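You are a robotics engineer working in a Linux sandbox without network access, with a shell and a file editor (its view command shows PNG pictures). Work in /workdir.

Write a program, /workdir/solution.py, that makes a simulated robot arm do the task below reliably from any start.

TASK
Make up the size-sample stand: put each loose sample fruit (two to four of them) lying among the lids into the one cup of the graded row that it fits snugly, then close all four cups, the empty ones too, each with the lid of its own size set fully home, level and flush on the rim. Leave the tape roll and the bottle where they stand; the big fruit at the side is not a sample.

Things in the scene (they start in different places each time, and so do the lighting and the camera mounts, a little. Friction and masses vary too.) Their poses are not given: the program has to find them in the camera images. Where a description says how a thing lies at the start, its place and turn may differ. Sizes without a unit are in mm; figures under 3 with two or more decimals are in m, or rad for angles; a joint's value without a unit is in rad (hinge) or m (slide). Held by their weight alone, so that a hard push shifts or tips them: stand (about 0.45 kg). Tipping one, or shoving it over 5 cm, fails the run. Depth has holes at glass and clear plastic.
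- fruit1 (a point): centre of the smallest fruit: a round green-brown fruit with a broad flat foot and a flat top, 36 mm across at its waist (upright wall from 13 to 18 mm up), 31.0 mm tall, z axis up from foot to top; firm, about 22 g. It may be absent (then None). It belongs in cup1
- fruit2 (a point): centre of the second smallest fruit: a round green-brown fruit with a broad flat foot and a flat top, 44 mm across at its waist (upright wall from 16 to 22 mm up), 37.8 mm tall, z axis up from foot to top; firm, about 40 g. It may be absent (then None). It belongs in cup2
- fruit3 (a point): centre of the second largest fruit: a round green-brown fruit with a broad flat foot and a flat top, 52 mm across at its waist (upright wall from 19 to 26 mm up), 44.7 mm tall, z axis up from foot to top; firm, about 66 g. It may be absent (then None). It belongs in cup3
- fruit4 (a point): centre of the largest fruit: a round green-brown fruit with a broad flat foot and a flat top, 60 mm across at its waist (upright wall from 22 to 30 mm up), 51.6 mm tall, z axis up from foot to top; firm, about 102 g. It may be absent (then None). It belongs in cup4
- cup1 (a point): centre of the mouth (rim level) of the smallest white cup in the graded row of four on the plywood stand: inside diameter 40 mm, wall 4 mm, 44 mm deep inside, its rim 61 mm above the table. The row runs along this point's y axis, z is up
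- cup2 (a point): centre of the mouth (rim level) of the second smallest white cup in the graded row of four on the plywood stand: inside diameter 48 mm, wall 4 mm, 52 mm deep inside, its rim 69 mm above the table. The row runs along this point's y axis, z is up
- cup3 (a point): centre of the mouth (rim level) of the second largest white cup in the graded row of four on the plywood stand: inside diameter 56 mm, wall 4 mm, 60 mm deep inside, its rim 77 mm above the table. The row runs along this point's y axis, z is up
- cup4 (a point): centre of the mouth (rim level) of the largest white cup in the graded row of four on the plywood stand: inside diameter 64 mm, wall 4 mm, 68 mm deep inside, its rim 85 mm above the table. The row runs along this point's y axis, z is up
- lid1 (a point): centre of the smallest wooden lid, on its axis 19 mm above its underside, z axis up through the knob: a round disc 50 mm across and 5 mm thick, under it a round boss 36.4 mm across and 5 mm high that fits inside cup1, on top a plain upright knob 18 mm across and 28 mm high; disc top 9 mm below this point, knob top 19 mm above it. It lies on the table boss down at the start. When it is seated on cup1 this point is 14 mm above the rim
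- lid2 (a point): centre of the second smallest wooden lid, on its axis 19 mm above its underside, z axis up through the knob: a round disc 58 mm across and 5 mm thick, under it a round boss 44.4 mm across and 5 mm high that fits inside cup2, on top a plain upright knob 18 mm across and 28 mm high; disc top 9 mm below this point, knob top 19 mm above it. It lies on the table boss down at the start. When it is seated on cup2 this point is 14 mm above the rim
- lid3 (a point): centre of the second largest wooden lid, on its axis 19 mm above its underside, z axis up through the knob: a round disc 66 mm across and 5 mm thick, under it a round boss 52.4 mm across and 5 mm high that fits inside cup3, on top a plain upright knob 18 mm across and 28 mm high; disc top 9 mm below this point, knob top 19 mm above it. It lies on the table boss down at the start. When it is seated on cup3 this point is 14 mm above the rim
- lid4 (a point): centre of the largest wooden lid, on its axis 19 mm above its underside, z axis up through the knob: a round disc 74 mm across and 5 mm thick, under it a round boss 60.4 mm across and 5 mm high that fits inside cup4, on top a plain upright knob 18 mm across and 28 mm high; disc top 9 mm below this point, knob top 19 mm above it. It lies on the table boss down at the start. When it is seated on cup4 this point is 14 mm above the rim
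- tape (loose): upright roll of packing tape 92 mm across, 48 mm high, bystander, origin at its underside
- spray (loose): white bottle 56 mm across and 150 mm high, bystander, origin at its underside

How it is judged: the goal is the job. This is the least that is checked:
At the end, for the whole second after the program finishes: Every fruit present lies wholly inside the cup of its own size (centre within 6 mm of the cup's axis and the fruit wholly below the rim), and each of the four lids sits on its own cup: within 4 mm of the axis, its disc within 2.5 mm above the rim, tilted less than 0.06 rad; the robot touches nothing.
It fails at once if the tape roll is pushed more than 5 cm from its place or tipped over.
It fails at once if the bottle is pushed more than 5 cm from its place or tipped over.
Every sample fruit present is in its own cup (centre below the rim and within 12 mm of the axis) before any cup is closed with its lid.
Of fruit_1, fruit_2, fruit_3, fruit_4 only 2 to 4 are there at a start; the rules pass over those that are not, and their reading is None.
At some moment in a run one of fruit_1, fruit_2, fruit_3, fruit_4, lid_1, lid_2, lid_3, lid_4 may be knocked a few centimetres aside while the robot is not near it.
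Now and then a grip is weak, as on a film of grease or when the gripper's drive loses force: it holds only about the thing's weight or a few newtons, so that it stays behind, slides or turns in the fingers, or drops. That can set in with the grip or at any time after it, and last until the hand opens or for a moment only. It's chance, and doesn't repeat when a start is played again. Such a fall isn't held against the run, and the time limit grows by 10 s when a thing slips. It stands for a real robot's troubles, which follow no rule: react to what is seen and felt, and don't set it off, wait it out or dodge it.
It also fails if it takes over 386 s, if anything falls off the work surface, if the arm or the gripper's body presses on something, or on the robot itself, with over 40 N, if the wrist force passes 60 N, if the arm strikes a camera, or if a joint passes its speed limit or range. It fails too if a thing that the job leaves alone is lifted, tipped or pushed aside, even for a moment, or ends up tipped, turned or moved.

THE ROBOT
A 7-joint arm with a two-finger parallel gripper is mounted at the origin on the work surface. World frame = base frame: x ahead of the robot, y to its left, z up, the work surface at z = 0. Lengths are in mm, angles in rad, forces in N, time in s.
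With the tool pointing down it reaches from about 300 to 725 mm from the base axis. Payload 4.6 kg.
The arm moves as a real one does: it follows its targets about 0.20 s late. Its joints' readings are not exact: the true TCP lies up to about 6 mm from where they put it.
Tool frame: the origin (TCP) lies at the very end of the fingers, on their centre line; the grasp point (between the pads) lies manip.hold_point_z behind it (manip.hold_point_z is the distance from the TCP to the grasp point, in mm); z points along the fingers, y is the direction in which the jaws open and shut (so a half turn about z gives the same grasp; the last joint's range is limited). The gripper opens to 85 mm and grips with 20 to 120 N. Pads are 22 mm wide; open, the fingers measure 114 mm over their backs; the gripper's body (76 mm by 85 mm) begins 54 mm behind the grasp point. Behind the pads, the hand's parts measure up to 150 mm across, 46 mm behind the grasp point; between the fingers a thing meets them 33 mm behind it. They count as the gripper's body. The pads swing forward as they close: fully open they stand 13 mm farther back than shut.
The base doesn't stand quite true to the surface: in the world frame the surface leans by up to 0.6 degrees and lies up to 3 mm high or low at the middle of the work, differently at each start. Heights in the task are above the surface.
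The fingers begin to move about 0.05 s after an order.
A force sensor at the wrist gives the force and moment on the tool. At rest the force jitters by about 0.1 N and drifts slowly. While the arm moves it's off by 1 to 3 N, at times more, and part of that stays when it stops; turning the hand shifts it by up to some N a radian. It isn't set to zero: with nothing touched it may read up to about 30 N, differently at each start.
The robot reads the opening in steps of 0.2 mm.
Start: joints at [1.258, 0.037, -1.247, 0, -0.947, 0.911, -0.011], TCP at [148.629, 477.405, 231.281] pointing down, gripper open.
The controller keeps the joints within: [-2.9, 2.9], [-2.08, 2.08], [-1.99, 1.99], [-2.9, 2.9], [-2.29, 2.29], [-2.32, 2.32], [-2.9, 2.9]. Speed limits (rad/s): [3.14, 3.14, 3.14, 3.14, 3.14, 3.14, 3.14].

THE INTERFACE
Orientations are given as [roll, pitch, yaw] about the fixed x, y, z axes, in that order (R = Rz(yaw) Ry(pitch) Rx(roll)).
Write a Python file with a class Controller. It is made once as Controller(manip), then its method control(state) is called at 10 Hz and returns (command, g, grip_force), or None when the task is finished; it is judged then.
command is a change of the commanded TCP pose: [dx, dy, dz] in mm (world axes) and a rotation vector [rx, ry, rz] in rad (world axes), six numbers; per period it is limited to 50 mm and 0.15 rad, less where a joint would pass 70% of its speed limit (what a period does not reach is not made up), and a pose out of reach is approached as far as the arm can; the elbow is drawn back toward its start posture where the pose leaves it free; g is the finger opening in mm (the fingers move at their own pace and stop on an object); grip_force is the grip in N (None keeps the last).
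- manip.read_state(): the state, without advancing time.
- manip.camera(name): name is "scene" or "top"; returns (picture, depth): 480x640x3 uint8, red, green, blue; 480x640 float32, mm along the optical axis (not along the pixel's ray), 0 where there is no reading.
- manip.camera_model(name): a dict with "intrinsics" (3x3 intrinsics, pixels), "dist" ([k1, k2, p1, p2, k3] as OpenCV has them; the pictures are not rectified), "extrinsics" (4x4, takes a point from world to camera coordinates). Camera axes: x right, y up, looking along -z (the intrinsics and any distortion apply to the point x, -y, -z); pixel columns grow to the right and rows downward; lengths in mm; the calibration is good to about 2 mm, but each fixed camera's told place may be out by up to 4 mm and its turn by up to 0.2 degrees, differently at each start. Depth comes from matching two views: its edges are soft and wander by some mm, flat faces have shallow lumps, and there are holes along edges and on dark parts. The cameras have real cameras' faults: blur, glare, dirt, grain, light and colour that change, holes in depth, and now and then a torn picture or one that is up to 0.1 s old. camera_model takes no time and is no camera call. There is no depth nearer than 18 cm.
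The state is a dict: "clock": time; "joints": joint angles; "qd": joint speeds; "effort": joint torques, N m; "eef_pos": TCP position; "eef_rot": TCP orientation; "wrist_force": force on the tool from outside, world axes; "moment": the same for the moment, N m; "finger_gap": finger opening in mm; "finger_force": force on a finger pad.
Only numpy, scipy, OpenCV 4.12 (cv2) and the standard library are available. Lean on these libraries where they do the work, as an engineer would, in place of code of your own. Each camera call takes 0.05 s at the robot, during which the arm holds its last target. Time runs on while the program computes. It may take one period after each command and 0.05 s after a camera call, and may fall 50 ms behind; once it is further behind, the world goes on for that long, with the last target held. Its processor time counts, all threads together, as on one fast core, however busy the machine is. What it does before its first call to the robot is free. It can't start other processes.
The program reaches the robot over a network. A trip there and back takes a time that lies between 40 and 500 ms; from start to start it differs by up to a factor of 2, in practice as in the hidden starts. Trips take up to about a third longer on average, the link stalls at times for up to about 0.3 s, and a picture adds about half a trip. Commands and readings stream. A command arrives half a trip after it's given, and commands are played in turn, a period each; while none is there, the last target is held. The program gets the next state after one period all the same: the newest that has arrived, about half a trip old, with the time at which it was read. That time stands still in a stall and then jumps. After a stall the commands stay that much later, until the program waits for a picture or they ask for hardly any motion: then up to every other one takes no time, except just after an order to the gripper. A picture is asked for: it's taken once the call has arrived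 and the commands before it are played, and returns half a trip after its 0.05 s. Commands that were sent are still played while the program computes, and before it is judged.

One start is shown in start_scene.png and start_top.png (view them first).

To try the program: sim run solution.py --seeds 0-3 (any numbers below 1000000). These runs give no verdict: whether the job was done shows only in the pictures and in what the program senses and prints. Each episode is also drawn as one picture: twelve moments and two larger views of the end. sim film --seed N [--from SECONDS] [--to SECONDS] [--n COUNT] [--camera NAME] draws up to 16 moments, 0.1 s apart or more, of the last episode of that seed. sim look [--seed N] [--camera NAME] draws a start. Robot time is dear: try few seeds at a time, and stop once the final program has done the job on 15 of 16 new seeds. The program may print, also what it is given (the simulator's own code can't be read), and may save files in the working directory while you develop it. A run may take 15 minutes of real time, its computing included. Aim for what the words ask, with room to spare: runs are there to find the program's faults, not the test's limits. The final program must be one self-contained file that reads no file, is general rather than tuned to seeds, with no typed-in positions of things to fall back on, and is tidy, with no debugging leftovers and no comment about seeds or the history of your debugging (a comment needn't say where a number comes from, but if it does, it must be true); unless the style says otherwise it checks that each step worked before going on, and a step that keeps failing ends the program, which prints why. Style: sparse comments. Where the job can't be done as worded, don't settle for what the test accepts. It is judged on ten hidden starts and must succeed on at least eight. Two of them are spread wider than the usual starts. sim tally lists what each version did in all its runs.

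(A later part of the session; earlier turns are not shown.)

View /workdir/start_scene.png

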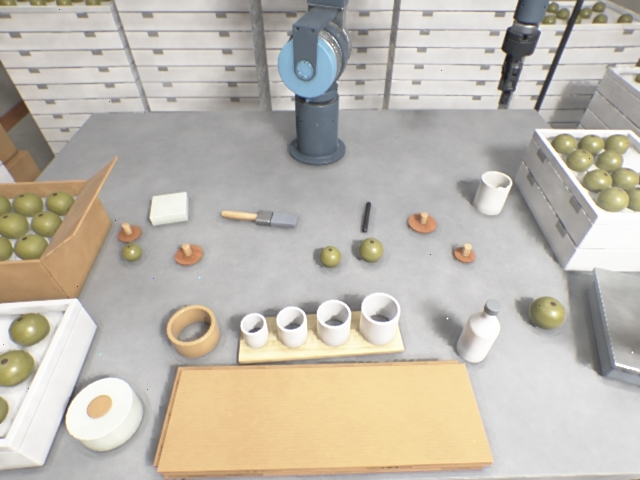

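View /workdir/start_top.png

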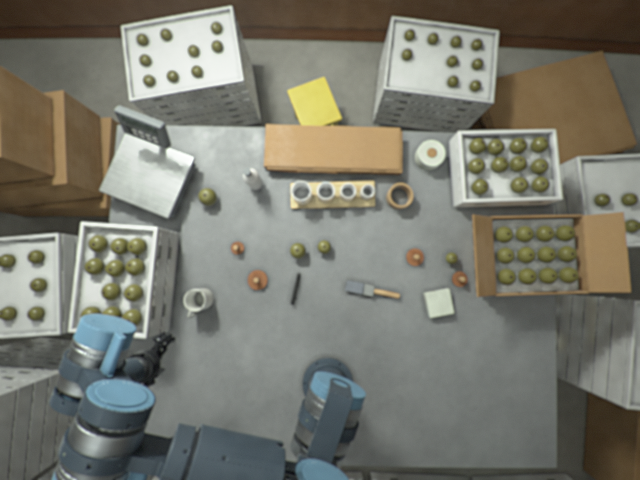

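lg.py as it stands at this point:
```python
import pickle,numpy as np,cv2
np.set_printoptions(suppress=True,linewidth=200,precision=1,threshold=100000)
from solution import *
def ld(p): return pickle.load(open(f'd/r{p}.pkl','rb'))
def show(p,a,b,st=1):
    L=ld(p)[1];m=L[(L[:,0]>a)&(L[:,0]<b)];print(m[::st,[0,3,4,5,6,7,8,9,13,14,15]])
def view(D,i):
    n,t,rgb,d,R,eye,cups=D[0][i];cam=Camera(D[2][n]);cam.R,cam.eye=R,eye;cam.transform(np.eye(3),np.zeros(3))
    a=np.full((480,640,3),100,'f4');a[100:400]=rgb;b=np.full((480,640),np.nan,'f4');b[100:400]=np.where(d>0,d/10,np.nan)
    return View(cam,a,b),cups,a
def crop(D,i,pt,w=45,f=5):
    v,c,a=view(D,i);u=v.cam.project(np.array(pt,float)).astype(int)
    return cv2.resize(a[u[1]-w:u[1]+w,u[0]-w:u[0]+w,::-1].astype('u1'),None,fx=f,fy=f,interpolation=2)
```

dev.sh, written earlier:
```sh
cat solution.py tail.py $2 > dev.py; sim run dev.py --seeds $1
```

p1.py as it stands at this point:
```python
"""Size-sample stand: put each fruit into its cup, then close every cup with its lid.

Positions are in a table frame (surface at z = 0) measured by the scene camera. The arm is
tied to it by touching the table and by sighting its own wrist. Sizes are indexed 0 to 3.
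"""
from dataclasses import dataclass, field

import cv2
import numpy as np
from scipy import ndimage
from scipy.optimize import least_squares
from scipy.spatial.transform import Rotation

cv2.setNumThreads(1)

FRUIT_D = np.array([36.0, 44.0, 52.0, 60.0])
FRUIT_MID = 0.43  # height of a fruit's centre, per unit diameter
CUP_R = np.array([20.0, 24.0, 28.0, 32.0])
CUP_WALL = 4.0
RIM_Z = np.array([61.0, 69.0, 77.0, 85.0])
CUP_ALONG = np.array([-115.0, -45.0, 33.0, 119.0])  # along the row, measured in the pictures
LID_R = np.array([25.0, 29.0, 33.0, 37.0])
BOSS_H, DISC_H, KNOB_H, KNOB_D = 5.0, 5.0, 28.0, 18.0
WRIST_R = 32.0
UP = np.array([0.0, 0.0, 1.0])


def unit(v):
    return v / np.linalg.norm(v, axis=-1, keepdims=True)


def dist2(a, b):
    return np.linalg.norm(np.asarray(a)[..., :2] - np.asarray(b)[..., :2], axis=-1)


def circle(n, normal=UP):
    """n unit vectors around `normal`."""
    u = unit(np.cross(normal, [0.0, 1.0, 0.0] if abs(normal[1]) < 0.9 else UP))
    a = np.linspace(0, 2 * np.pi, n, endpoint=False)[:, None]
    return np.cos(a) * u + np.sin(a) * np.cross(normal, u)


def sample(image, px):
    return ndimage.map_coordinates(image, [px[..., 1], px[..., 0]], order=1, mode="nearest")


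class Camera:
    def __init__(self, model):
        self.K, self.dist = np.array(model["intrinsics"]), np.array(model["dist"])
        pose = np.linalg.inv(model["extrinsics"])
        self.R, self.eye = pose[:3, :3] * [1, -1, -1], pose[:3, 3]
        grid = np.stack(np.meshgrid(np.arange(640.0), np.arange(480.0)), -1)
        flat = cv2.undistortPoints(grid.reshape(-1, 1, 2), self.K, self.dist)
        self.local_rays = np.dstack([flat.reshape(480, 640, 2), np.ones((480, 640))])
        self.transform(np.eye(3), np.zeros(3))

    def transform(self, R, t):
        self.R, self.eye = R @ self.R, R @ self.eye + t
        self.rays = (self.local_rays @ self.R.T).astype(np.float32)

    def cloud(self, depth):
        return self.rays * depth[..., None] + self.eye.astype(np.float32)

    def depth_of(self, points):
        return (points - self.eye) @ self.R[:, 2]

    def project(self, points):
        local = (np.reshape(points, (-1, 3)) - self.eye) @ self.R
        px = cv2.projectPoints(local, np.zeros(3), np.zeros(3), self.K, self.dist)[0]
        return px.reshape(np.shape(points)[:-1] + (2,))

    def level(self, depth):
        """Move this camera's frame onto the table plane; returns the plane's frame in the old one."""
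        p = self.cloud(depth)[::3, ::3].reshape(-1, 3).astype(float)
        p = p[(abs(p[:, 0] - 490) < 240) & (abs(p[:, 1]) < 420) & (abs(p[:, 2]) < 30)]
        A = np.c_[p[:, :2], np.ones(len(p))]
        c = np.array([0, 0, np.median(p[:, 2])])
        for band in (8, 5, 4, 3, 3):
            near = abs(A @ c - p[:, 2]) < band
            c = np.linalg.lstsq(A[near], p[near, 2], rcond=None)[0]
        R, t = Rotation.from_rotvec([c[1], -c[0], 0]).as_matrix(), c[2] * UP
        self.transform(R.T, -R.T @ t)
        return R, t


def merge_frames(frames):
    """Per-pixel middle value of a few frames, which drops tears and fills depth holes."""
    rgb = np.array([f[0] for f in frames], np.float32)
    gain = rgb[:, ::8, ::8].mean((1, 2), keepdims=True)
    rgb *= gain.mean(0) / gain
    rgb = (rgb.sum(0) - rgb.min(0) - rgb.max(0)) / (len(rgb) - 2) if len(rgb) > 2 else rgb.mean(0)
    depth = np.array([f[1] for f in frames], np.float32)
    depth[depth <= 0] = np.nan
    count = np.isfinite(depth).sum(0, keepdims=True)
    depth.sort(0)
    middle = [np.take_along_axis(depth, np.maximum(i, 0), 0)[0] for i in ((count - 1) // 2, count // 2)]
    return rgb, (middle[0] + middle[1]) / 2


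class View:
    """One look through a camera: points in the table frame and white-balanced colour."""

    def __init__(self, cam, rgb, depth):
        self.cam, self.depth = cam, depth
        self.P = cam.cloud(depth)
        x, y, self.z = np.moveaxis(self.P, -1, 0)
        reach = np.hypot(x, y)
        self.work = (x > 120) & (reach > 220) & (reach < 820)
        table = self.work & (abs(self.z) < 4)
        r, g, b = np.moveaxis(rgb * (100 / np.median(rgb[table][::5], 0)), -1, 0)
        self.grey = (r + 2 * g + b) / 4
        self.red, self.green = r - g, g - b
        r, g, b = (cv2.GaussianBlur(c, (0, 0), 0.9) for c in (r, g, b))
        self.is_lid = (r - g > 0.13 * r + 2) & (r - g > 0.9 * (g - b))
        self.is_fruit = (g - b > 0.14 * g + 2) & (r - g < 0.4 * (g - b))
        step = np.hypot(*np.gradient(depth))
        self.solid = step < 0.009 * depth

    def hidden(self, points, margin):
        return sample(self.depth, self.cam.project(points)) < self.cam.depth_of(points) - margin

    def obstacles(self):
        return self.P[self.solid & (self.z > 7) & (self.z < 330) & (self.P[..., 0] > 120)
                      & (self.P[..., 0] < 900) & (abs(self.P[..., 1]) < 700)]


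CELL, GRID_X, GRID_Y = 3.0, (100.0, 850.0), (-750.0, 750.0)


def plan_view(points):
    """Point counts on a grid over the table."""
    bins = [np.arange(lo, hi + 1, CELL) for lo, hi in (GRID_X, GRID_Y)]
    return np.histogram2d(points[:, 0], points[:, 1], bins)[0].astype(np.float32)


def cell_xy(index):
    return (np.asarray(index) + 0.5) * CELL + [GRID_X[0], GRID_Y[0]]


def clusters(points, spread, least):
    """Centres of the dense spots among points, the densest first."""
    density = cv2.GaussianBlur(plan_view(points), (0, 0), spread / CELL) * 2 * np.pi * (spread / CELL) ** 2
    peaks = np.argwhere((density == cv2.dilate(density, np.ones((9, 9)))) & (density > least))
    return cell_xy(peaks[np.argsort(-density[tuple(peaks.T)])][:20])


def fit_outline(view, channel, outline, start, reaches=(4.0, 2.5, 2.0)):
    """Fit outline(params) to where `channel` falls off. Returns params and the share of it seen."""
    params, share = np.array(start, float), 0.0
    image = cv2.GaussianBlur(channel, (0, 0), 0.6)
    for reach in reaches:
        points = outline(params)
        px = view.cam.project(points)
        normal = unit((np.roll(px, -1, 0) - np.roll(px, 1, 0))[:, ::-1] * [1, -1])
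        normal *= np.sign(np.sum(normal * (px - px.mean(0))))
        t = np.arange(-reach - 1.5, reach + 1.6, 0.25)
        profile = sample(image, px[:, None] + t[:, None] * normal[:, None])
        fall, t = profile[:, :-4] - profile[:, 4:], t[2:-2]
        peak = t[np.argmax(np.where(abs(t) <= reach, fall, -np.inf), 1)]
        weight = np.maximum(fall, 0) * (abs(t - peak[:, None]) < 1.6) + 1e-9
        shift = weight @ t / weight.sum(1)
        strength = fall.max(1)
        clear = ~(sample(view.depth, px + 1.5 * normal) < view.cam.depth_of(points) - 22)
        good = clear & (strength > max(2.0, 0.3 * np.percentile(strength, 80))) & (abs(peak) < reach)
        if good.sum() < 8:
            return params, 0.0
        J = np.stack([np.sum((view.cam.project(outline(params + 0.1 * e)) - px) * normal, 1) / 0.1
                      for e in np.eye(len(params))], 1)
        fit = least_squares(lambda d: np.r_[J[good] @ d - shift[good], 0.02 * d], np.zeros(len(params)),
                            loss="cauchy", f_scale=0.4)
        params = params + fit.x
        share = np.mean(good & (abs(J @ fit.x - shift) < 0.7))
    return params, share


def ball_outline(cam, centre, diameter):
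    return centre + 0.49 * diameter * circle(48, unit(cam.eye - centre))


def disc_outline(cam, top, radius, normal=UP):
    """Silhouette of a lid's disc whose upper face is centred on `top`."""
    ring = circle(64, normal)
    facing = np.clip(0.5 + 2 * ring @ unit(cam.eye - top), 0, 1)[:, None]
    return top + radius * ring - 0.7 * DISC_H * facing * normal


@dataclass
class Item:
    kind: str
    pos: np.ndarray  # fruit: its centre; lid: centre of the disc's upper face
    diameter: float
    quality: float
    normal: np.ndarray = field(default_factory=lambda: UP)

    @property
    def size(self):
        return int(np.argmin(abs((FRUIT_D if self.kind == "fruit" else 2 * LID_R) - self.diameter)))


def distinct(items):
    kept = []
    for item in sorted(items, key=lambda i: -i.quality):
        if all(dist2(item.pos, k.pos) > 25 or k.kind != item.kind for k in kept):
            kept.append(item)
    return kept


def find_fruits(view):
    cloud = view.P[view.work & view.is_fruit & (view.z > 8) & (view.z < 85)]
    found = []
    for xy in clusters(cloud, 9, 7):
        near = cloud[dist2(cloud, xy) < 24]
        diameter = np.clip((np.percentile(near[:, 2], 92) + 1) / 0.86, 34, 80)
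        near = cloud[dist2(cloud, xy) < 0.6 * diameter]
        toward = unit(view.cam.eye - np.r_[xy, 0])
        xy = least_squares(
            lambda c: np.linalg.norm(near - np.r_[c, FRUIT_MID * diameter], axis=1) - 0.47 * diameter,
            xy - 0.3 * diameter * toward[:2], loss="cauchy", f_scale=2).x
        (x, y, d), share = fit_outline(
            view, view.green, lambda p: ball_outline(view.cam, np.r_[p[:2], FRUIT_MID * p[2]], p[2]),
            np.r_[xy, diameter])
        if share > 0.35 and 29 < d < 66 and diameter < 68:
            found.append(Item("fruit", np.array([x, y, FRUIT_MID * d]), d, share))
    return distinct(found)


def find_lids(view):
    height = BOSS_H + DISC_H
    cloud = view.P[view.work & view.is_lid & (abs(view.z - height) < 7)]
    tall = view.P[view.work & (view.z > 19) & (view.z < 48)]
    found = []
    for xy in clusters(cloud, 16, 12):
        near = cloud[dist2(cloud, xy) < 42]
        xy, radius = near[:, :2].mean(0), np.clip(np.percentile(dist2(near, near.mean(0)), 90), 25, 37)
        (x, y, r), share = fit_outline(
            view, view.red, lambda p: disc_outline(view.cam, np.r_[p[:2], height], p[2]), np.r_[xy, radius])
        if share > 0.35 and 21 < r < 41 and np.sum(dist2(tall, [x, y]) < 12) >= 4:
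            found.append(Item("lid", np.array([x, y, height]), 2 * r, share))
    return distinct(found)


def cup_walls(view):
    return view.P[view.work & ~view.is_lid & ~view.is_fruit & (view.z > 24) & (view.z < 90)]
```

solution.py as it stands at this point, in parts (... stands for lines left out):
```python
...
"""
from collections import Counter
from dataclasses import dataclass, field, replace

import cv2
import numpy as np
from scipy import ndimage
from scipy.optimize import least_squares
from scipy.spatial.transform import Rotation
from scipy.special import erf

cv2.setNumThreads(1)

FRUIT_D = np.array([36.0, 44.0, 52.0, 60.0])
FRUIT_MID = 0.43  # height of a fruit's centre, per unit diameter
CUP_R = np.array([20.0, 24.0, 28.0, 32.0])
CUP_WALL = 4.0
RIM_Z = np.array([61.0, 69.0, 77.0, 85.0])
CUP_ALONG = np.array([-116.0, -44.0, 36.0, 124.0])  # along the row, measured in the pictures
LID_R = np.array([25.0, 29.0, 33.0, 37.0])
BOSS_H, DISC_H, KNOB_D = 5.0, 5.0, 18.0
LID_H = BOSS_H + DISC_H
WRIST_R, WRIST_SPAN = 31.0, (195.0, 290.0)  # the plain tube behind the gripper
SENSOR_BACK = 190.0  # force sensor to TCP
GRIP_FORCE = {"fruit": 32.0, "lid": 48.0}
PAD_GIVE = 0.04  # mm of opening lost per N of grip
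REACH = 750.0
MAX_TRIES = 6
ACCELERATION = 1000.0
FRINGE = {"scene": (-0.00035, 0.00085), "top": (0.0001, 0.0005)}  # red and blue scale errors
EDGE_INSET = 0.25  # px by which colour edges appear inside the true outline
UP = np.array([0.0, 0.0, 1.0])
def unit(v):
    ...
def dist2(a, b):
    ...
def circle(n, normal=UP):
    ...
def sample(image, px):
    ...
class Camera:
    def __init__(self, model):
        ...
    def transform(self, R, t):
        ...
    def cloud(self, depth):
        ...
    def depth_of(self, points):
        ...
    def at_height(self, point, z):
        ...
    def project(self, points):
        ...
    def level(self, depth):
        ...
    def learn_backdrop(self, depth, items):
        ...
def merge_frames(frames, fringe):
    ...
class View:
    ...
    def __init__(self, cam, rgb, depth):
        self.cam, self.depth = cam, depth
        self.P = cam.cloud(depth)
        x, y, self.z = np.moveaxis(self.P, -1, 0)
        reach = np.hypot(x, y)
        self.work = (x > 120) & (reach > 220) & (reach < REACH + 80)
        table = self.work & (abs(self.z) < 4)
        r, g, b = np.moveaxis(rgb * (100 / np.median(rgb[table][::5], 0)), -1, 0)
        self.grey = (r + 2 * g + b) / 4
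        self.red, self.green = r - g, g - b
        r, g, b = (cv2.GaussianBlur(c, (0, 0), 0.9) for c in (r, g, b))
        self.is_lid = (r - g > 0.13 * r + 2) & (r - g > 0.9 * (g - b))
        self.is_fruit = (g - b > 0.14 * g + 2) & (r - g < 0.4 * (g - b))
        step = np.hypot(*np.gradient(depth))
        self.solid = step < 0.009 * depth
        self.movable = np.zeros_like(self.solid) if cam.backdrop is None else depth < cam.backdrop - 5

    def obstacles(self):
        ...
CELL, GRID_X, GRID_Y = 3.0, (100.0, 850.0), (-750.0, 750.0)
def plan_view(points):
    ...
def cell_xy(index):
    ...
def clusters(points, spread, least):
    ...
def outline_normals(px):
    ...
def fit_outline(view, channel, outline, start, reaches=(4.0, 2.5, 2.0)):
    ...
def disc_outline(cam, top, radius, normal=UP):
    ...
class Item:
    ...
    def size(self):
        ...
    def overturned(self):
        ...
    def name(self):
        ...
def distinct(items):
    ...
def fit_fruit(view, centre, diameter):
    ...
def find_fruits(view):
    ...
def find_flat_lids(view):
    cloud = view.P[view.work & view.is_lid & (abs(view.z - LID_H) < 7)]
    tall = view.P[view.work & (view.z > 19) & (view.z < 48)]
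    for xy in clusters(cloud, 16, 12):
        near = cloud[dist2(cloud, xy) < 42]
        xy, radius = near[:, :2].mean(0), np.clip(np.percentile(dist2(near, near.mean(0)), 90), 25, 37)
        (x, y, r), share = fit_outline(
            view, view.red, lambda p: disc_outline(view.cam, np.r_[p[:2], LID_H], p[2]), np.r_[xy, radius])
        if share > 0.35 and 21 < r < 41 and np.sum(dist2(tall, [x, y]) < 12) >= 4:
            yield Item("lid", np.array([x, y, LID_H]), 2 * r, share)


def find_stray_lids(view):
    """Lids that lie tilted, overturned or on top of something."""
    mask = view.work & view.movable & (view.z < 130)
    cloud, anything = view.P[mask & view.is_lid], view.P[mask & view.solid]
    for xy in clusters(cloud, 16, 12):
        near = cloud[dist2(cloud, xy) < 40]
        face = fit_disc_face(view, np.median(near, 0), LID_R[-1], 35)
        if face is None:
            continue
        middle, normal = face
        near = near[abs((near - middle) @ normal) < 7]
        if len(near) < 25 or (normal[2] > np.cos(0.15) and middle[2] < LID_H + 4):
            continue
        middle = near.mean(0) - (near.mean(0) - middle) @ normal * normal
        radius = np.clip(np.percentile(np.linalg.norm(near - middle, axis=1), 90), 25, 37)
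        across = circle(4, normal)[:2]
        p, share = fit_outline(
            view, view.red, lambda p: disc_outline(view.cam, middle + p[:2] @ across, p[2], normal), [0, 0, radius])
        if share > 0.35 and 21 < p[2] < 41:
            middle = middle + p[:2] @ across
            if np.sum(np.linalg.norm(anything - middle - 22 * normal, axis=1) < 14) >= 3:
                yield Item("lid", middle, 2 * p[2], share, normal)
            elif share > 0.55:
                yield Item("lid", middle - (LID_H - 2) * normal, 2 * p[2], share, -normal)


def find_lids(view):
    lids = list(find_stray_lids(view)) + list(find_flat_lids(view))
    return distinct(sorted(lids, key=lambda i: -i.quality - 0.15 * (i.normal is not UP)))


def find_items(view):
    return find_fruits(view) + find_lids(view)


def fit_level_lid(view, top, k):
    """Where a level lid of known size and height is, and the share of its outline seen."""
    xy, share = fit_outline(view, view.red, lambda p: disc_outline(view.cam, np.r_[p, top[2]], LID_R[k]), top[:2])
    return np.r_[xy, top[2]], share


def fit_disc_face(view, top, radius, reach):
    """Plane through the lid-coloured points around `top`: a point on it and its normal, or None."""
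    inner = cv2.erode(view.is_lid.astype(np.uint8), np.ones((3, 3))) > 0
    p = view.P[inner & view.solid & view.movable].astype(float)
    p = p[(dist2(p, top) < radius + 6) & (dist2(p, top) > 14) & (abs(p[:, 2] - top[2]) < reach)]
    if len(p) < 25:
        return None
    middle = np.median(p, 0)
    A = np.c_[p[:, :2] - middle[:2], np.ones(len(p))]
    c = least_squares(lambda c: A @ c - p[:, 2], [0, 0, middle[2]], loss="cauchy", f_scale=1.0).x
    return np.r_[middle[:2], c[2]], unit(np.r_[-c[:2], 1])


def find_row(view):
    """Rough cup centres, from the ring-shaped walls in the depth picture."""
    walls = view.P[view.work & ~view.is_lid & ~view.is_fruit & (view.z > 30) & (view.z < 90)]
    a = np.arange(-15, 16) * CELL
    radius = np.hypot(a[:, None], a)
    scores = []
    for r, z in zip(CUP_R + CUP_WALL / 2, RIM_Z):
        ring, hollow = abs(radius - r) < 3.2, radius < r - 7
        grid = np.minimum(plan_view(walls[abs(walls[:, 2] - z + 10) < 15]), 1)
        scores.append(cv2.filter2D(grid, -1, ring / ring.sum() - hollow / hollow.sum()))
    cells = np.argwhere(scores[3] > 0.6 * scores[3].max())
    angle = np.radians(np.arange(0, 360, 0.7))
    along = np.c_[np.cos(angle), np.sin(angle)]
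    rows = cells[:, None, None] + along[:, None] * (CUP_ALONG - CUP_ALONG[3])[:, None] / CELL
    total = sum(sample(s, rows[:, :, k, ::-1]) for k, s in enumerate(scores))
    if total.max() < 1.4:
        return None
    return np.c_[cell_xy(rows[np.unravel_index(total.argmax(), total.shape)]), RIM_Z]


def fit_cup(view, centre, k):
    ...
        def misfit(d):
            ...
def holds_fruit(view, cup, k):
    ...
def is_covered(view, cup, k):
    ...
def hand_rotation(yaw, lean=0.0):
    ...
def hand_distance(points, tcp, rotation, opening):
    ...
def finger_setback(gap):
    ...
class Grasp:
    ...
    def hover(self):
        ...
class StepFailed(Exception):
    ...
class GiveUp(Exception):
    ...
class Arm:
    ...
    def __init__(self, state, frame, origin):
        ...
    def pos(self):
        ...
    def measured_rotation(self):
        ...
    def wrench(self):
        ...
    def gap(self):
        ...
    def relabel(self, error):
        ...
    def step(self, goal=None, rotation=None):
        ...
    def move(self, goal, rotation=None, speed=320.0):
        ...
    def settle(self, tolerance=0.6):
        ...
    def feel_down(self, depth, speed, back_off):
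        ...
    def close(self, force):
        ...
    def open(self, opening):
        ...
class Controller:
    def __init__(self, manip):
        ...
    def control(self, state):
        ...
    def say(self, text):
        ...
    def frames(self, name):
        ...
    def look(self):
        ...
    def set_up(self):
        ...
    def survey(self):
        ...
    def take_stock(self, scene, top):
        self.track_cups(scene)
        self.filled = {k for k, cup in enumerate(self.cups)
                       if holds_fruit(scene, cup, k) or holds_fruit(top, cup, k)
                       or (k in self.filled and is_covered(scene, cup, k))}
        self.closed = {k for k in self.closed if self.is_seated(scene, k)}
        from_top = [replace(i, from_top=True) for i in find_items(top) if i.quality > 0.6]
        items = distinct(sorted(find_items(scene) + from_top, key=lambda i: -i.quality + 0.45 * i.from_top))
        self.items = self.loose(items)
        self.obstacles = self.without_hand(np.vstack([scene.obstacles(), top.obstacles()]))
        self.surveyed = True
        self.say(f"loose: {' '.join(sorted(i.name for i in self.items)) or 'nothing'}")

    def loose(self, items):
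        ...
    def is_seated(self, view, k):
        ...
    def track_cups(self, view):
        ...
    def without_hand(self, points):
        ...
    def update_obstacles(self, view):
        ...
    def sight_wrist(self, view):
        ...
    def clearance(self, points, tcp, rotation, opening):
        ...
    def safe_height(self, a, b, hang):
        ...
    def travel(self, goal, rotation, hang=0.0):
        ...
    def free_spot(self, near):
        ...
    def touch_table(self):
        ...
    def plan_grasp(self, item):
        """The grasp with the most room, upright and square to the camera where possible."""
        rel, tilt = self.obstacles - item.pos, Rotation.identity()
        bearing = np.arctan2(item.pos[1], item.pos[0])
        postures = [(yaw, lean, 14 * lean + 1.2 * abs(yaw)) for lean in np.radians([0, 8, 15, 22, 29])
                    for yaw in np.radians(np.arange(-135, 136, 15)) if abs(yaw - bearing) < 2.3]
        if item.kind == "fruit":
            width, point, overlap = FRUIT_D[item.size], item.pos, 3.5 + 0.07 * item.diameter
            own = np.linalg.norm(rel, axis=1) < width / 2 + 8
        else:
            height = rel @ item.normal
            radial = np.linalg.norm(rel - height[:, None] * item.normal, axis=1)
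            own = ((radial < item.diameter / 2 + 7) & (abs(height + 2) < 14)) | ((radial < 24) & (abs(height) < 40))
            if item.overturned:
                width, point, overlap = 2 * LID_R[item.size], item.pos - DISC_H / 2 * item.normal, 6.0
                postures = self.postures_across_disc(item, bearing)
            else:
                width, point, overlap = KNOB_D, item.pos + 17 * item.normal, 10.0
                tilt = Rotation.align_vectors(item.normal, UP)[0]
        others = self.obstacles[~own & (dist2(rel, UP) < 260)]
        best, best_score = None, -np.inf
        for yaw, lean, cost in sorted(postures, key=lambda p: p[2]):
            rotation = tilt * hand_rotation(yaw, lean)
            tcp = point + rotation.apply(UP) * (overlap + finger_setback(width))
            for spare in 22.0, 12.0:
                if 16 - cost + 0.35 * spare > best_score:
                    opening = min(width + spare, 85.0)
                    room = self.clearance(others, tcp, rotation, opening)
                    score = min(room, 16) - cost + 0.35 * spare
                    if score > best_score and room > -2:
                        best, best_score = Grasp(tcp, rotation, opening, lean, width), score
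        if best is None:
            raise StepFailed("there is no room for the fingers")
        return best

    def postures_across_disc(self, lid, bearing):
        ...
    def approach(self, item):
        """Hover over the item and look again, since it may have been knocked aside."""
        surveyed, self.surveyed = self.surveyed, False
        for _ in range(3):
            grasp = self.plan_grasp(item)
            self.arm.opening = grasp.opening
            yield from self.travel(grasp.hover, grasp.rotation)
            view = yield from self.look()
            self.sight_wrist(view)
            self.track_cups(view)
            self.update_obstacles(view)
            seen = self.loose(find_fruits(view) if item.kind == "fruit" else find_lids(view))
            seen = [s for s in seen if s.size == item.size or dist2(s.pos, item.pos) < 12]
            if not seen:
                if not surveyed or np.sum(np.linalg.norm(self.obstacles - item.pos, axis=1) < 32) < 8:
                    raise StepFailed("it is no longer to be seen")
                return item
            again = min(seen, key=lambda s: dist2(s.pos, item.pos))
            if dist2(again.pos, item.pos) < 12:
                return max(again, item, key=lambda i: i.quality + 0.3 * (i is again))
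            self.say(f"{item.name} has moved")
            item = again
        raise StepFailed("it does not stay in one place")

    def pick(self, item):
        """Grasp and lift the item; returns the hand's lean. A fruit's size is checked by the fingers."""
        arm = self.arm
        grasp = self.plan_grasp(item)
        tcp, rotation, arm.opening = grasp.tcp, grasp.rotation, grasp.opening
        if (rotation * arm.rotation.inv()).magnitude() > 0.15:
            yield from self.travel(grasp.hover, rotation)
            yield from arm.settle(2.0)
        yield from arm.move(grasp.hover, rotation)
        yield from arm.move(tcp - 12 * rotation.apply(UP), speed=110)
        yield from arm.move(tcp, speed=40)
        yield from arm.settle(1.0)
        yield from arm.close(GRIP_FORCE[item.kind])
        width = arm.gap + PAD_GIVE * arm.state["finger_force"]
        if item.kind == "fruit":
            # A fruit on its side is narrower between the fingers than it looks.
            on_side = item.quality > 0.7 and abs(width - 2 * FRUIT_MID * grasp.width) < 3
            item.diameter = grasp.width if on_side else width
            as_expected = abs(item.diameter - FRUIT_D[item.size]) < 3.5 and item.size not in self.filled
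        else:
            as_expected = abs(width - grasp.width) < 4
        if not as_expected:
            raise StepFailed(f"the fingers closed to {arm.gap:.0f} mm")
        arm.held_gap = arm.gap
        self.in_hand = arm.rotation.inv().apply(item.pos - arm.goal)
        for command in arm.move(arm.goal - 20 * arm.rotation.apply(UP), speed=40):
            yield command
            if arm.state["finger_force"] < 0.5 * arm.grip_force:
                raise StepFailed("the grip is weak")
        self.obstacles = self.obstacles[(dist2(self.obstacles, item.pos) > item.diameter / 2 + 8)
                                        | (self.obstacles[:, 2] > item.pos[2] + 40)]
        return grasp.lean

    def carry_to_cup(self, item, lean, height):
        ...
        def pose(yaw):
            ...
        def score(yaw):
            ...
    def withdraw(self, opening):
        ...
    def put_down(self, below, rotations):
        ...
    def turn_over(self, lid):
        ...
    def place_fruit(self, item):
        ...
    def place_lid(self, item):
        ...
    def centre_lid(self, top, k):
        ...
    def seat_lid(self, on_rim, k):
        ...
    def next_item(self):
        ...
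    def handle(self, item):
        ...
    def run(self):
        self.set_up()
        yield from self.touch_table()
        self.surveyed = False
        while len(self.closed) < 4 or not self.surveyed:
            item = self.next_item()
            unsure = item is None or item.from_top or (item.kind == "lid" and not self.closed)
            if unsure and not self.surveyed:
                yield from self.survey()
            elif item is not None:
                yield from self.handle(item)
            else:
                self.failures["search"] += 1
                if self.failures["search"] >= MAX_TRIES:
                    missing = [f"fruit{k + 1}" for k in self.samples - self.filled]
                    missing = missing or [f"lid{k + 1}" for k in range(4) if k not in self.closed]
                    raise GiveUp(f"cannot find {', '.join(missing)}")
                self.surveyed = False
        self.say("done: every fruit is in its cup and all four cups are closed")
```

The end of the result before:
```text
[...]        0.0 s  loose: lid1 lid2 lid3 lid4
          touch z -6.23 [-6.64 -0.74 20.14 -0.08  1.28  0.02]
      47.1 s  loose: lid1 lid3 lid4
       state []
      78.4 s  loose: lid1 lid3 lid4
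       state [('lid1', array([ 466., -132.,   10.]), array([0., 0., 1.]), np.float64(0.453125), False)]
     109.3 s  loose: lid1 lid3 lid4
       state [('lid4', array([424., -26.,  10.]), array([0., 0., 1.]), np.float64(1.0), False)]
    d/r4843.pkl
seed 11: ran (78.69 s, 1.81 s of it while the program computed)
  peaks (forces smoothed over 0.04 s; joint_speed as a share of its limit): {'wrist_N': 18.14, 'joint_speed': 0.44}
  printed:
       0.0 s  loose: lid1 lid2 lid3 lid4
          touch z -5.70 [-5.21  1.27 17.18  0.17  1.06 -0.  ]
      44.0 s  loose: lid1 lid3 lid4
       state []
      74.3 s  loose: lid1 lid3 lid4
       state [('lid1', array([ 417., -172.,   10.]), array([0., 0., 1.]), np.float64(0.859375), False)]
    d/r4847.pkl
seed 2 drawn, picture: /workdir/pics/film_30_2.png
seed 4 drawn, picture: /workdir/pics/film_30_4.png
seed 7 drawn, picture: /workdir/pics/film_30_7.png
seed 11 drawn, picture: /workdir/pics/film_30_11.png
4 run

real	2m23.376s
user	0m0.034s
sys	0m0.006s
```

```bash
cd /workdir; python3 -c "
from lg import *
o=[]
for p,i in ((4846,-2),(4844,-2),(4843,-2),(4847,-2)):
  D=ld(p);n=len(D[0])+i;a=view(D,n)[2][170:310,170:470];b=view(D,n+1)[2][190:300,210:430]
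  o.append(np.hstack([cv2.resize(x[...,::-1].astype('u1'),(660,320),interpolation=2) for x in (a,b)]))
cv2.imwrite('m.png',np.vstack(o))
"
```

View /workdir/m.png

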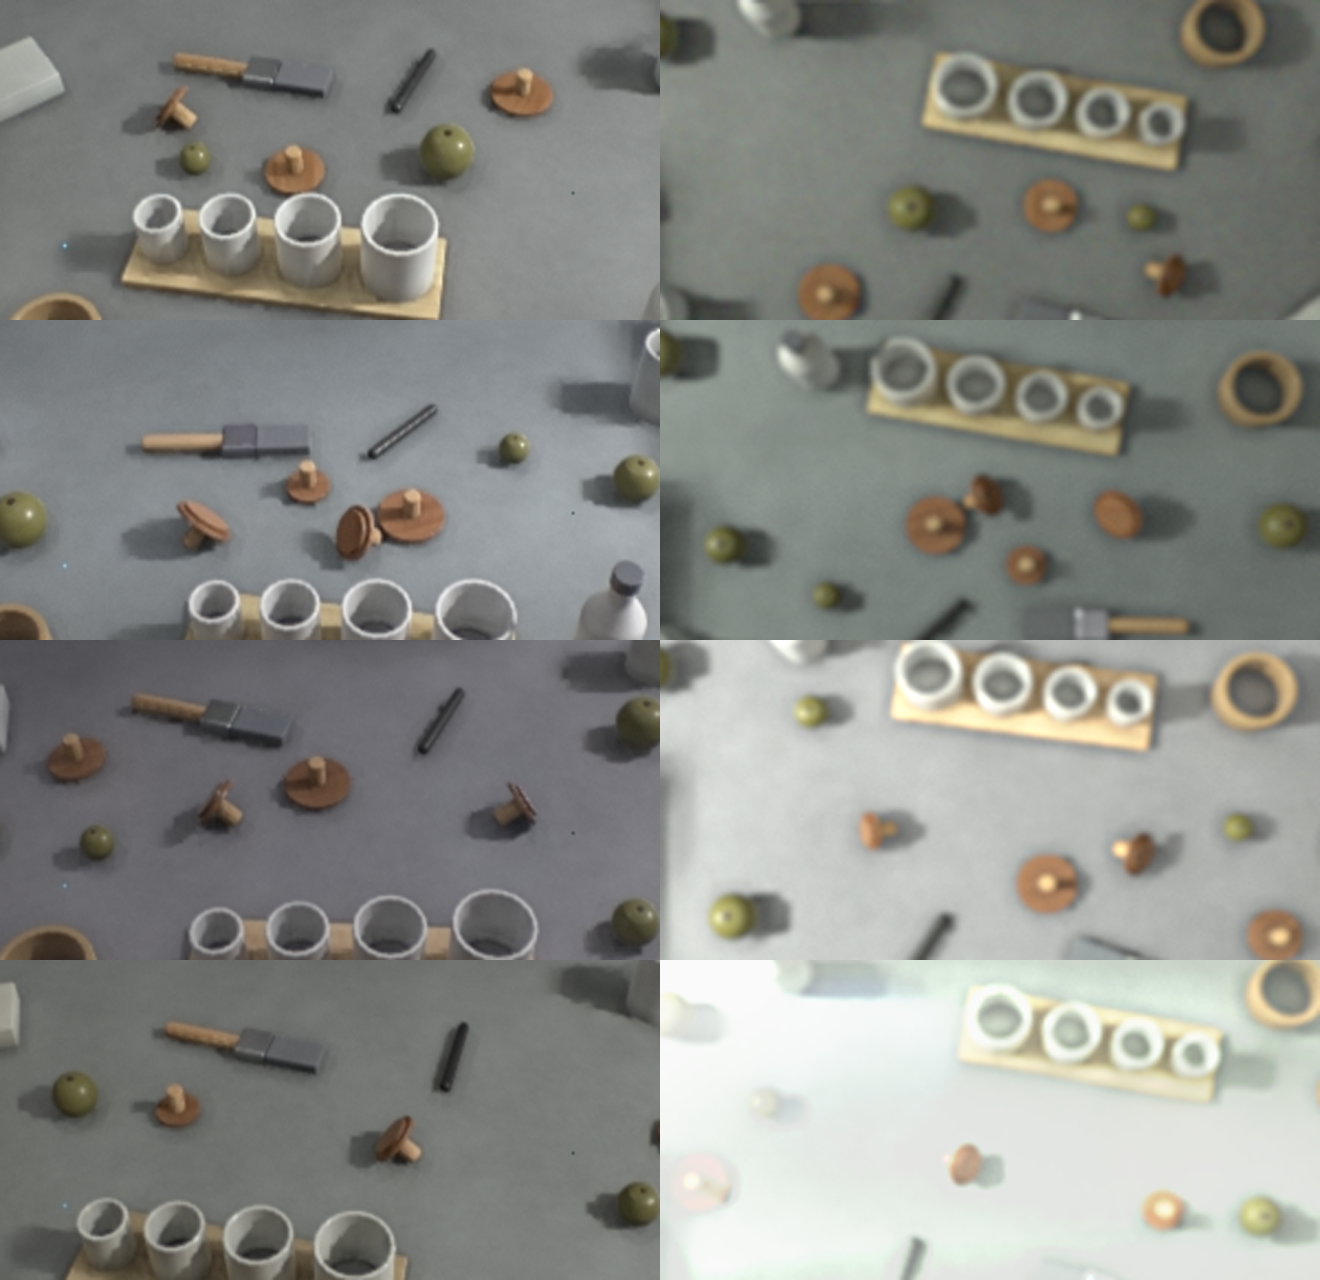

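```bash
cd /workdir; python3 - <<'E'
exec(open('ed.py').read())
R("        step = np.hypot","        self.is_wood = (r - b > 0.22 * r + 2) & (r - g > 0.4 * (g - b))\n        step = np.hypot")
between("            if np.sum(np.linalg.norm(anything","def find_lids",'''            if np.sum(np.linalg.norm(anything - middle - 22 * normal, axis=1) < 14) >= 3:
                yield Item("lid", middle, 2 * p[2], share, normal)


def overturned_lid(k, x, y, heading):
    """A lid that rests on the edge of its disc and the tip of its knob."""
    dip = np.arctan2(LID_R[k] - KNOB_D / 2, KNOB_H)
    normal = np.array([np.cos(dip) * np.cos(heading), np.cos(dip) * np.sin(heading), -np.sin(dip)])
    return Item("lid", np.array([x, y, LID_R[k] * np.cos(dip)]), 2 * LID_R[k], 0.0, normal)


def lid_silhouette(cam, lid, corner, size):
    ring, image = circle(20, lid.normal), np.zeros((3 * size, 3 * size), np.uint8)
    radius = lid.diameter / 2
    for r, low, high in (radius, -DISC_H, 0), (radius - 6.8, -LID_H, 0), (KNOB_D / 2, 0, KNOB_H):
        px = cam.project(np.vstack([lid.pos + r * ring + h * lid.normal for h in (low, high)]))
        cv2.fillConvexPoly(image, cv2.convexHull(((px - corner + 0.5) * 3).astype(np.int32)), 255)
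    return cv2.resize(image, (size, size), interpolation=cv2.INTER_AREA) / 255


def find_overturned_lids(views, sizes, upright):
    """Match the silhouettes of overturned lids to the wood that no upright lid accounts for."""
    evidence, spots = [], []
    for view in views:
        known = np.zeros_like(view.is_wood)
        for lid in upright:
            known |= dist2(view.P, lid.pos) < np.where(view.z < lid.pos[2] + 6, lid.diameter / 2 + 4, 16)
        loose = view.is_wood & ~known & ndimage.binary_dilation(view.movable & (view.z < 65), iterations=2)
        evidence.append(np.where(loose, 1.0, np.where(view.is_wood | (view.z > 60), 0.0, -1.0)))
        spots.append(view.P[loose & view.work & (view.z > 14) & (view.z < 65)])
    found = []
    for xy in clusters(np.vstack(spots), 14, 20)[:3]:
        corners = [np.clip(v.cam.project(np.r_[xy, 20]).astype(int) - 32, 0, [576, 416]) for v in views]
        patches = [e[c[1]:c[1] + 64, c[0]:c[0] + 64] for e, c in zip(evidence, corners)]

        def match(pose, k):
            lid = overturned_lid(k, *pose)
            drawn = [lid_silhouette(v.cam, lid, c, 64) for v, c in zip(views, corners)]
            return sum(np.sum(d * p) for d, p in zip(drawn, patches)), sum(d.sum() for d in drawn)

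        fits = []
        for k in sizes:
            starts = [np.r_[xy, heading] for heading in np.radians(np.arange(0, 360, 30))]
            for start in sorted(starts, key=lambda p: -match(p, k)[0])[:3]:
                simplex = start + np.vstack([np.zeros(3), np.diag([6, 6, 0.4])])
                fit = minimize(lambda p: -match(p, k)[0], start, method="Nelder-Mead",
                               options={"initial_simplex": simplex, "maxfev": 70})
                fits.append((-fit.fun, k, fit.x))
        score, k, pose = max(fits, key=lambda f: f[0])
        found.append(replace(overturned_lid(k, *pose), quality=score / match(pose, k)[1]))
    return distinct(sorted((lid for lid in found if lid.quality > 0.4), key=lambda i: -i.quality))


''')
R('"""Lids that lie tilted, overturned or on top of something."""','"""Lids that lie knob up, but tilted or on top of something."""')
R("BOSS_H, DISC_H, KNOB_D = 5.0, 5.0, 18.0","BOSS_H, DISC_H, KNOB_H, KNOB_D = 5.0, 5.0, 28.0, 18.0")
R("import least_squares","import least_squares, minimize")
R("        if share > 0.35 and 21 < r < 41 and np.sum(dist2(tall, [x, y]) < 12) >= 4:\n",
"""        disc = brown[(dist2(brown, [x, y]) < r) & (dist2(brown, [x, y]) > 14), 2]
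        level = np.sum(abs(disc - LID_H) < 6) > 0.6 * len(disc)
        if share > 0.35 and 21 < r < 41 and level and np.sum(dist2(tall, [x, y]) < 12) >= 4:
""")
R("    cloud = view.P[view.work & view.is_lid & (abs(view.z - LID_H) < 7)]\n","    brown = view.P[view.work & view.is_lid & (view.z < 60)]\n    cloud = brown[abs(brown[:, 2] - LID_H) < 7]\n")
R("""        self.items = self.loose(items)
""","""        self.items = self.loose(items)
        upright = [i for i in self.items if i.kind == "lid" and i.quality > 0.55]
        unsure = set(range(4)) - self.closed - {i.size for i in upright}
        if unsure:
            self.items = self.loose(distinct(find_overturned_lids((scene, top), unsure, upright) + self.items))
""")
R("            seen = self.loose(find_fruits(view)","            if item.overturned:\n                return item\n            seen = self.loose(find_fruits(view)")
R("abs(width - grasp.width) < 4","abs(width - grasp.width) < (12 if item.overturned else 3)")
R("item is None or item.from_top or (","item is None or item.from_top or item.overturned or (")
R("point, overlap = 2 * LID_R[item.size], item.pos","point, overlap = item.diameter, item.pos")
save()
E
cat > t6.py <<'E'
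from lg import *
import time,glob
o=[]
for p in (4846,4844,4843,4847,4014,4016):
  D=ld(p);tops=[i for i,x in enumerate(D[0]) if x[0]=='top']
  def vw(i,bd=None):
    v,c,a=view(D,i);v.cam.backdrop=bd;return View(v.cam,a,v.depth),a
  B=[]
  v0=[vw(tops[1]-1)[0],vw(tops[1])[0]]
  for j in (0,1):
    cam=v0[j].cam;d=view(D,j)[0].depth;a=view(D,j)[2];cam.learn_backdrop(d,find_items(View(v0[0].cam,view(D,0)[2],view(D,0)[0].depth)) if j==0 else it0) if 0 else None
  it0=find_items(View(v0[0].cam,view(D,0)[2],view(D,0)[0].depth))
  for j in (0,1): v0[j].cam.learn_backdrop(view(D,j)[0].depth,it0);B.append(v0[j].cam.backdrop)
  for i in tops[1:]:
    (s,a),(t,b)=vw(i-1,B[0]),vw(i,B[1]);t0=time.time()
    items=distinct(sorted(find_lids(s)+[replace(x,from_top=True) for x in find_lids(t) if x.quality>.6],key=lambda i:-i.quality+.45*i.from_top))
    up=[x for x in items if x.quality>.55];un=set(range(4))-{x.size for x in up}
    ov=find_overturned_lids((s,t),un,up) if un else []
    print(p,i,[(x.name,round(x.quality,2),round(x.normal[2],2)) for x in items],'|',[(x.name,x.pos.round(),round(x.quality,2)) for x in ov],'%.1f'%(time.time()-t0))
    for x in ov:
      for v,im in ((s,a),(t,b)):
        c=v.cam.project(x.pos).astype(int)-24;m=cv2.resize(lid_silhouette(v.cam,x,c,48),None,fx=3.4,fy=3.4)>.5
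        z=cv2.resize(im[c[1]:c[1]+48,c[0]:c[0]+48,::-1].astype('u1'),None,fx=3.4,fy=3.4,interpolation=2);z[m&~ndimage.binary_erosion(m)]=(0,255,0);o.append(z)
o+=[o[0]*0]*(-len(o)%8)
cv2.imwrite('m.png',np.vstack([np.hstack(o[i:i+8]) for i in range(0,len(o),8)]))
E
python3 t6.py | sed 's/np.float64//g'
```

View /workdir/m.png

```text
4846 5 [('lid4', (0.94), (1.0)), ('lid2', (0.88), (1.0)), ('lid1', (0.86), (1.0))] | [('lid3', array([ 415., -108.,   25.]), (0.91)), ('lid3', array([840., 154.,  25.]), (0.56))] 0.5
4846 8 [('lid4', (0.94), (1.0)), ('lid2', (0.89), (1.0)), ('lid1', (0.88), (1.0))] | [('lid3', array([ 421., -110.,   25.]), (0.93))] 0.5
4846 11 [('lid4', (0.94), (1.0)), ('lid2', (0.88), (1.0)), ('lid1', (0.84), (1.0))] | [('lid3', array([ 427., -111.,   25.]), (0.92))] 0.5
4846 14 [('lid4', (0.94), (1.0)), ('lid3', (0.89), (1.0)), ('lid2', (0.88), (1.0)), ('lid1', (0.86), (1.0))] | [] 0.1
4846 17 [('lid4', (0.94), (1.0)), ('lid3', (0.89), (1.0)), ('lid1', (0.86), (1.0))] | [('lid2', array([ 386., -198.,   24.]), (0.75))] 0.5
4844 5 [('lid4', (1.0), (1.0)), ('lid3', (0.95), (1.0)), ('lid1', (0.88), (1.0))] | [('lid2', array([513.,  43.,  24.]), (0.7))] 0.6
4844 8 [('lid4', (1.0), (1.0)), ('lid3', (0.94), (1.0)), ('lid1', (0.88), (1.0)), ('lid1', (0.84), (0.85))] | [] 0.6
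4844 11 [('lid4', (1.0), (1.0)), ('lid1', (0.88), (1.0)), ('lid1', (0.83), (0.95))] | [('lid3', array([ 495., -120.,   25.]), (0.82))] 0.8
4843 5 [('lid4', (1.0), (1.0)), ('lid3', (0.89), (1.0)), ('lid1', (0.86), (1.0))] | [('lid2', array([ 465., -130.,   24.]), (0.45))] 0.5
4843 8 [('lid4', (1.0), (1.0)), ('lid3', (0.89), (1.0))] | [('lid1', array([ 463., -132.,   22.]), (0.7))] 0.7
4843 11 [('lid4', (1.0), (1.0)), ('lid3', (0.91), (1.0))] | [('lid1', array([ 463., -133.,   22.]), (0.7))] 0.7
4847 5 [('lid4', (0.95), (1.0)), ('lid3', (0.94), (1.0)), ('lid1', (0.86), (1.0))] | [('lid2', array([476.,  72.,  24.]), (0.48))] 0.5
4847 8 [('lid4', (0.95), (1.0)), ('lid3', (0.94), (1.0)), ('lid1', (0.86), (1.0))] | [('lid2', array([476.,  72.,  24.]), (0.4))] 0.5
4014 10 [('lid3', (1.0), (1.0)), ('lid4', (0.73), (1.0)), ('lid1', (0.97), (0.98))] | [('lid2', array([ 448., -113.,   24.]), (0.83)), ('lid2', array([ 855., -180.,   24.]), (0.73))] 0.5
4016 11 [('lid3', (0.94), (1.0)), ('lid2', (0.94), (1.0)), ('lid1', (0.91), (1.0))] | [('lid4', array([535., 222.,  26.]), (0.65))] 0.5
```

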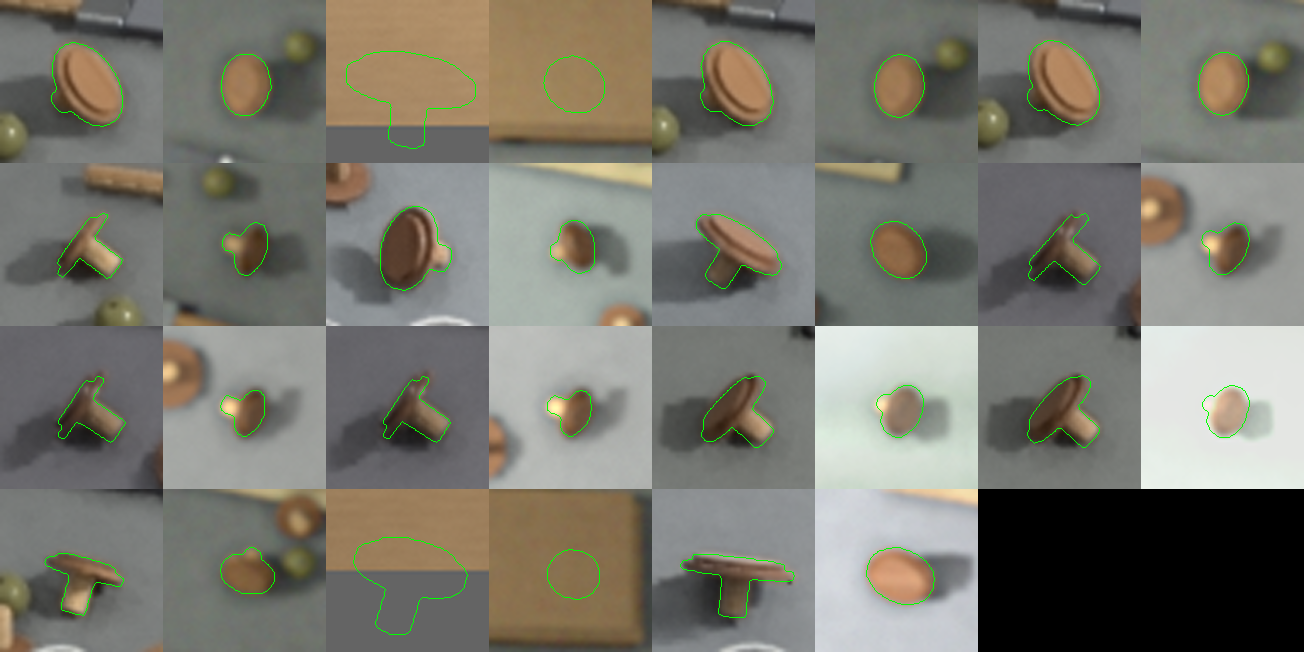

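```bash
cd /workdir; python3 - <<'E'
exec(open('ed.py').read())
R("        loose = view.is_wood & ~known & ndimage.binary_dilation(view.movable & (view.z < 65), iterations=2)\n",
"""        moved = ndimage.binary_opening(view.movable & (view.z < 65), np.ones((3, 3)))
        loose = view.is_wood & ~known & ndimage.binary_dilation(moved, iterations=3)
""")
R("    for xy in clusters(np.vstack(spots), 14, 20)[:3]:","    for xy in [xy for xy in clusters(np.vstack(spots), 14, 10) if dist2(xy, UP) < REACH][:3]:")
R("lid.quality > 0.4), key","lid.quality > 0.33), key")
save()
E
python3 t6.py | sed 's/np.float64//g' | cut -d'|' -f2;  time sh dev.sh 2,4,7,11 drop.py | grep -v -e relabel -e lid-cup -e plan
```

```text
 [('lid3', array([ 415., -108.,   25.]), (0.91))] 0.4
 [('lid3', array([ 421., -110.,   25.]), (0.93))] 0.3
 [('lid3', array([ 427., -111.,   25.]), (0.92))] 0.4
 [] 0.1
 [('lid2', array([ 386., -198.,   24.]), (0.75))] 0.3
 [('lid2', array([513.,  43.,  24.]), (0.7))] 0.4
 [] 0.5
 [('lid3', array([ 495., -120.,   25.]), (0.82))] 0.8
 [('lid2', array([ 465., -130.,   24.]), (0.45))] 0.5
 [('lid1', array([ 463., -132.,   22.]), (0.7))] 0.7
 [('lid1', array([ 463., -133.,   22.]), (0.7))] 0.7
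 [('lid2', array([476.,  72.,  24.]), (0.48))] 0.5
 [('lid2', array([476.,  72.,  24.]), (0.4))] 0.5
 [('lid2', array([ 448., -113.,   24.]), (0.83))] 0.5
 [('lid4', array([535., 222.,  26.]), (0.65))] 0.5
seed 2: ran (120.46 s, 2.71 s of it while the program computed)
  peaks (forces smoothed over 0.04 s; joint_speed as a share of its limit): {'wrist_N': 30.97, 'joint_speed': 0.68}
  printed:
       0.0 s  loose: lid1 lid2 lid3 lid4
          touch z -1.50 [-7.31  1.23 30.27  0.25  1.46  0.02]
      49.9 s  loose: lid1 lid2 lid3 lid4
       state [('lid3', array([ 408., -107.,   25.]), array([-0.3 , -0.7 , -0.65]), np.float64(0.94353991440765), False)]
          touch z 18.65 [ 0.42  1.24  7.05 -0.83  0.01 -0.01]
      79.9 s  lid3: it lay overturned
      84.1 s  loose: lid1 lid2 lid3 lid4
       state [('lid3', array([471., -56.,  10.]), array([0., 0., 1.]), np.float64(0.875), False)]
     115.6 s  loose: lid1 lid2 lid3 lid4
       state [('lid4', array([473., 250.,  10.]), array([0., 0., 1.]), np.float64(1.0), False)]
    d/r13950.pkl
seed 4: ran (188.97 s, 4.71 s of it while the program computed)
  peaks (forces smoothed over 0.04 s; joint_speed as a share of its limit): {'wrist_N': 24.44, 'joint_speed': 0.7}
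  printed:
       0.0 s  loose: lid1 lid2 lid3 lid4
          touch z -6.90 [-7.48 -0.37 23.43 -0.09  1.5   0.01]
      49.4 s  loose: lid1 lid2 lid3 lid4
       state [('lid2', array([522.,  12.,  24.]), array([ 0.04, -0.81, -0.58]), np.float64(0.8252469956678877), False)]
          touch z 16.38 [-0.12  1.7   7.51 -0.93  0.02 -0.01]
      78.5 s  lid2: it lay overturned
      85.1 s  loose: lid1 lid2 lid3 lid4
       state [('lid2', array([524.,  48.,  10.]), array([0., 0., 1.]), np.float64(0.921875), False)]
     118.6 s  loose: lid1 lid2 lid3 lid4
       state [('lid3', array([492., -84.,  25.]), array([ 0.41,  0.64, -0.65]), np.float64(0.6054815144308909), False)]
          touch z 21.86 [ 0.22 -0.75  6.17  0.74 -0.05 -0.04]
     146.6 s  lid3: it lay overturned
     153.6 s  loose: lid1 lid2 lid3 lid4
       state [('lid3', array([ 479., -107.,   10.]), array([0., 0., 1.]), np.float64(0.953125), False)]
     183.3 s  loose: lid1 lid2 lid3 lid4
       state [('lid4', array([493., 107.,  10.]), array([0., 0., 1.]), np.float64(0.90625), False)]
    d/r13951.pkl
seed 7: ran (145.02 s, 4.38 s of it while the program computed)
  peaks (forces smoothed over 0.04 s; joint_speed as a share of its limit): {'wrist_N': 18.7, 'joint_speed': 0.7}
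  printed:
       0.0 s  loose: lid1 lid2 lid3 lid4
          touch z -6.15 [-5.58 -0.81 17.19 -0.08  1.08  0.01]
      47.1 s  loose: lid1 lid2 lid3 lid4
       state [('lid2', array([ 460., -127.,   24.]), array([ 0.45,  0.68, -0.58]), np.float64(0.41642248121791625), False)]
          touch z 20.44 [ 0.59 -1.28  5.69  0.65 -0.03 -0.03]
      71.4 s  lid2: it lay overturned
      78.8 s  loose: lid1 lid2 lid3 lid4
       state [('lid2', array([ 484., -169.,   10.]), array([0., 0., 1.]), np.float64(0.875), False)]
     109.8 s  loose: lid2 lid3 lid4
       state []
     140.5 s  loose: lid2 lid3 lid4
       state [('lid4', array([414., -35.,  10.]), array([0., 0., 1.]), np.float64(1.0), False)]
    d/r13949.pkl
seed 11: ran (151.36 s, 3.18 s of it while the program computed)
  peaks (forces smoothed over 0.04 s; joint_speed as a share of its limit): {'wrist_N': 19.07, 'joint_speed': 0.44}
  printed:
       0.0 s  loose: lid1 lid2 lid3 lid4
          touch z -5.67 [-5.82  0.75 18.37  0.12  1.13  0.  ]
      49.5 s  loose: lid1 lid2 lid3 lid4
       state [('lid2', array([466.,  52.,  24.]), array([ 0.25, -0.77, -0.58]), np.float64(0.6082047565464498), False)]
          touch z 18.24 [-0.45  1.85  6.44 -0.71 -0.    0.  ]
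      76.3 s  lid2: it lay overturned
      82.8 s  loose: lid1 lid2 lid3 lid4
       state [('lid2', array([485.,  68.,  10.]), array([0., 0., 1.]), np.float64(0.90625), False)]
     113.4 s  loose: lid1 lid2 lid3 lid4
       state [('lid1', array([ 485., -114.,   22.]), array([-0.04, -0.87, -0.5 ]), np.float64(0.8378149154763969), False)]
          touch z 15.18 [-0.25  1.85  7.65 -0.83  0.03 -0.04]
     140.1 s  lid1: it lay overturned
     146.8 s  loose: lid1 lid2 lid3 lid4
       state [('lid1', array([ 482., -103.,   10.]), array([0., 0., 1.]), np.float64(0.859375), False)]
    d/r13952.pkl
seed 2 drawn, picture: /workdir/pics/film_34_2.png
seed 4 drawn, picture: /workdir/pics/film_34_4.png
seed 7 drawn, picture: /workdir/pics/film_34_7.png
seed 11 drawn, picture: /workdir/pics/film_34_11.png
4 run

real	2m50.934s
user	0m0.040s
sys	0m0.004s
```

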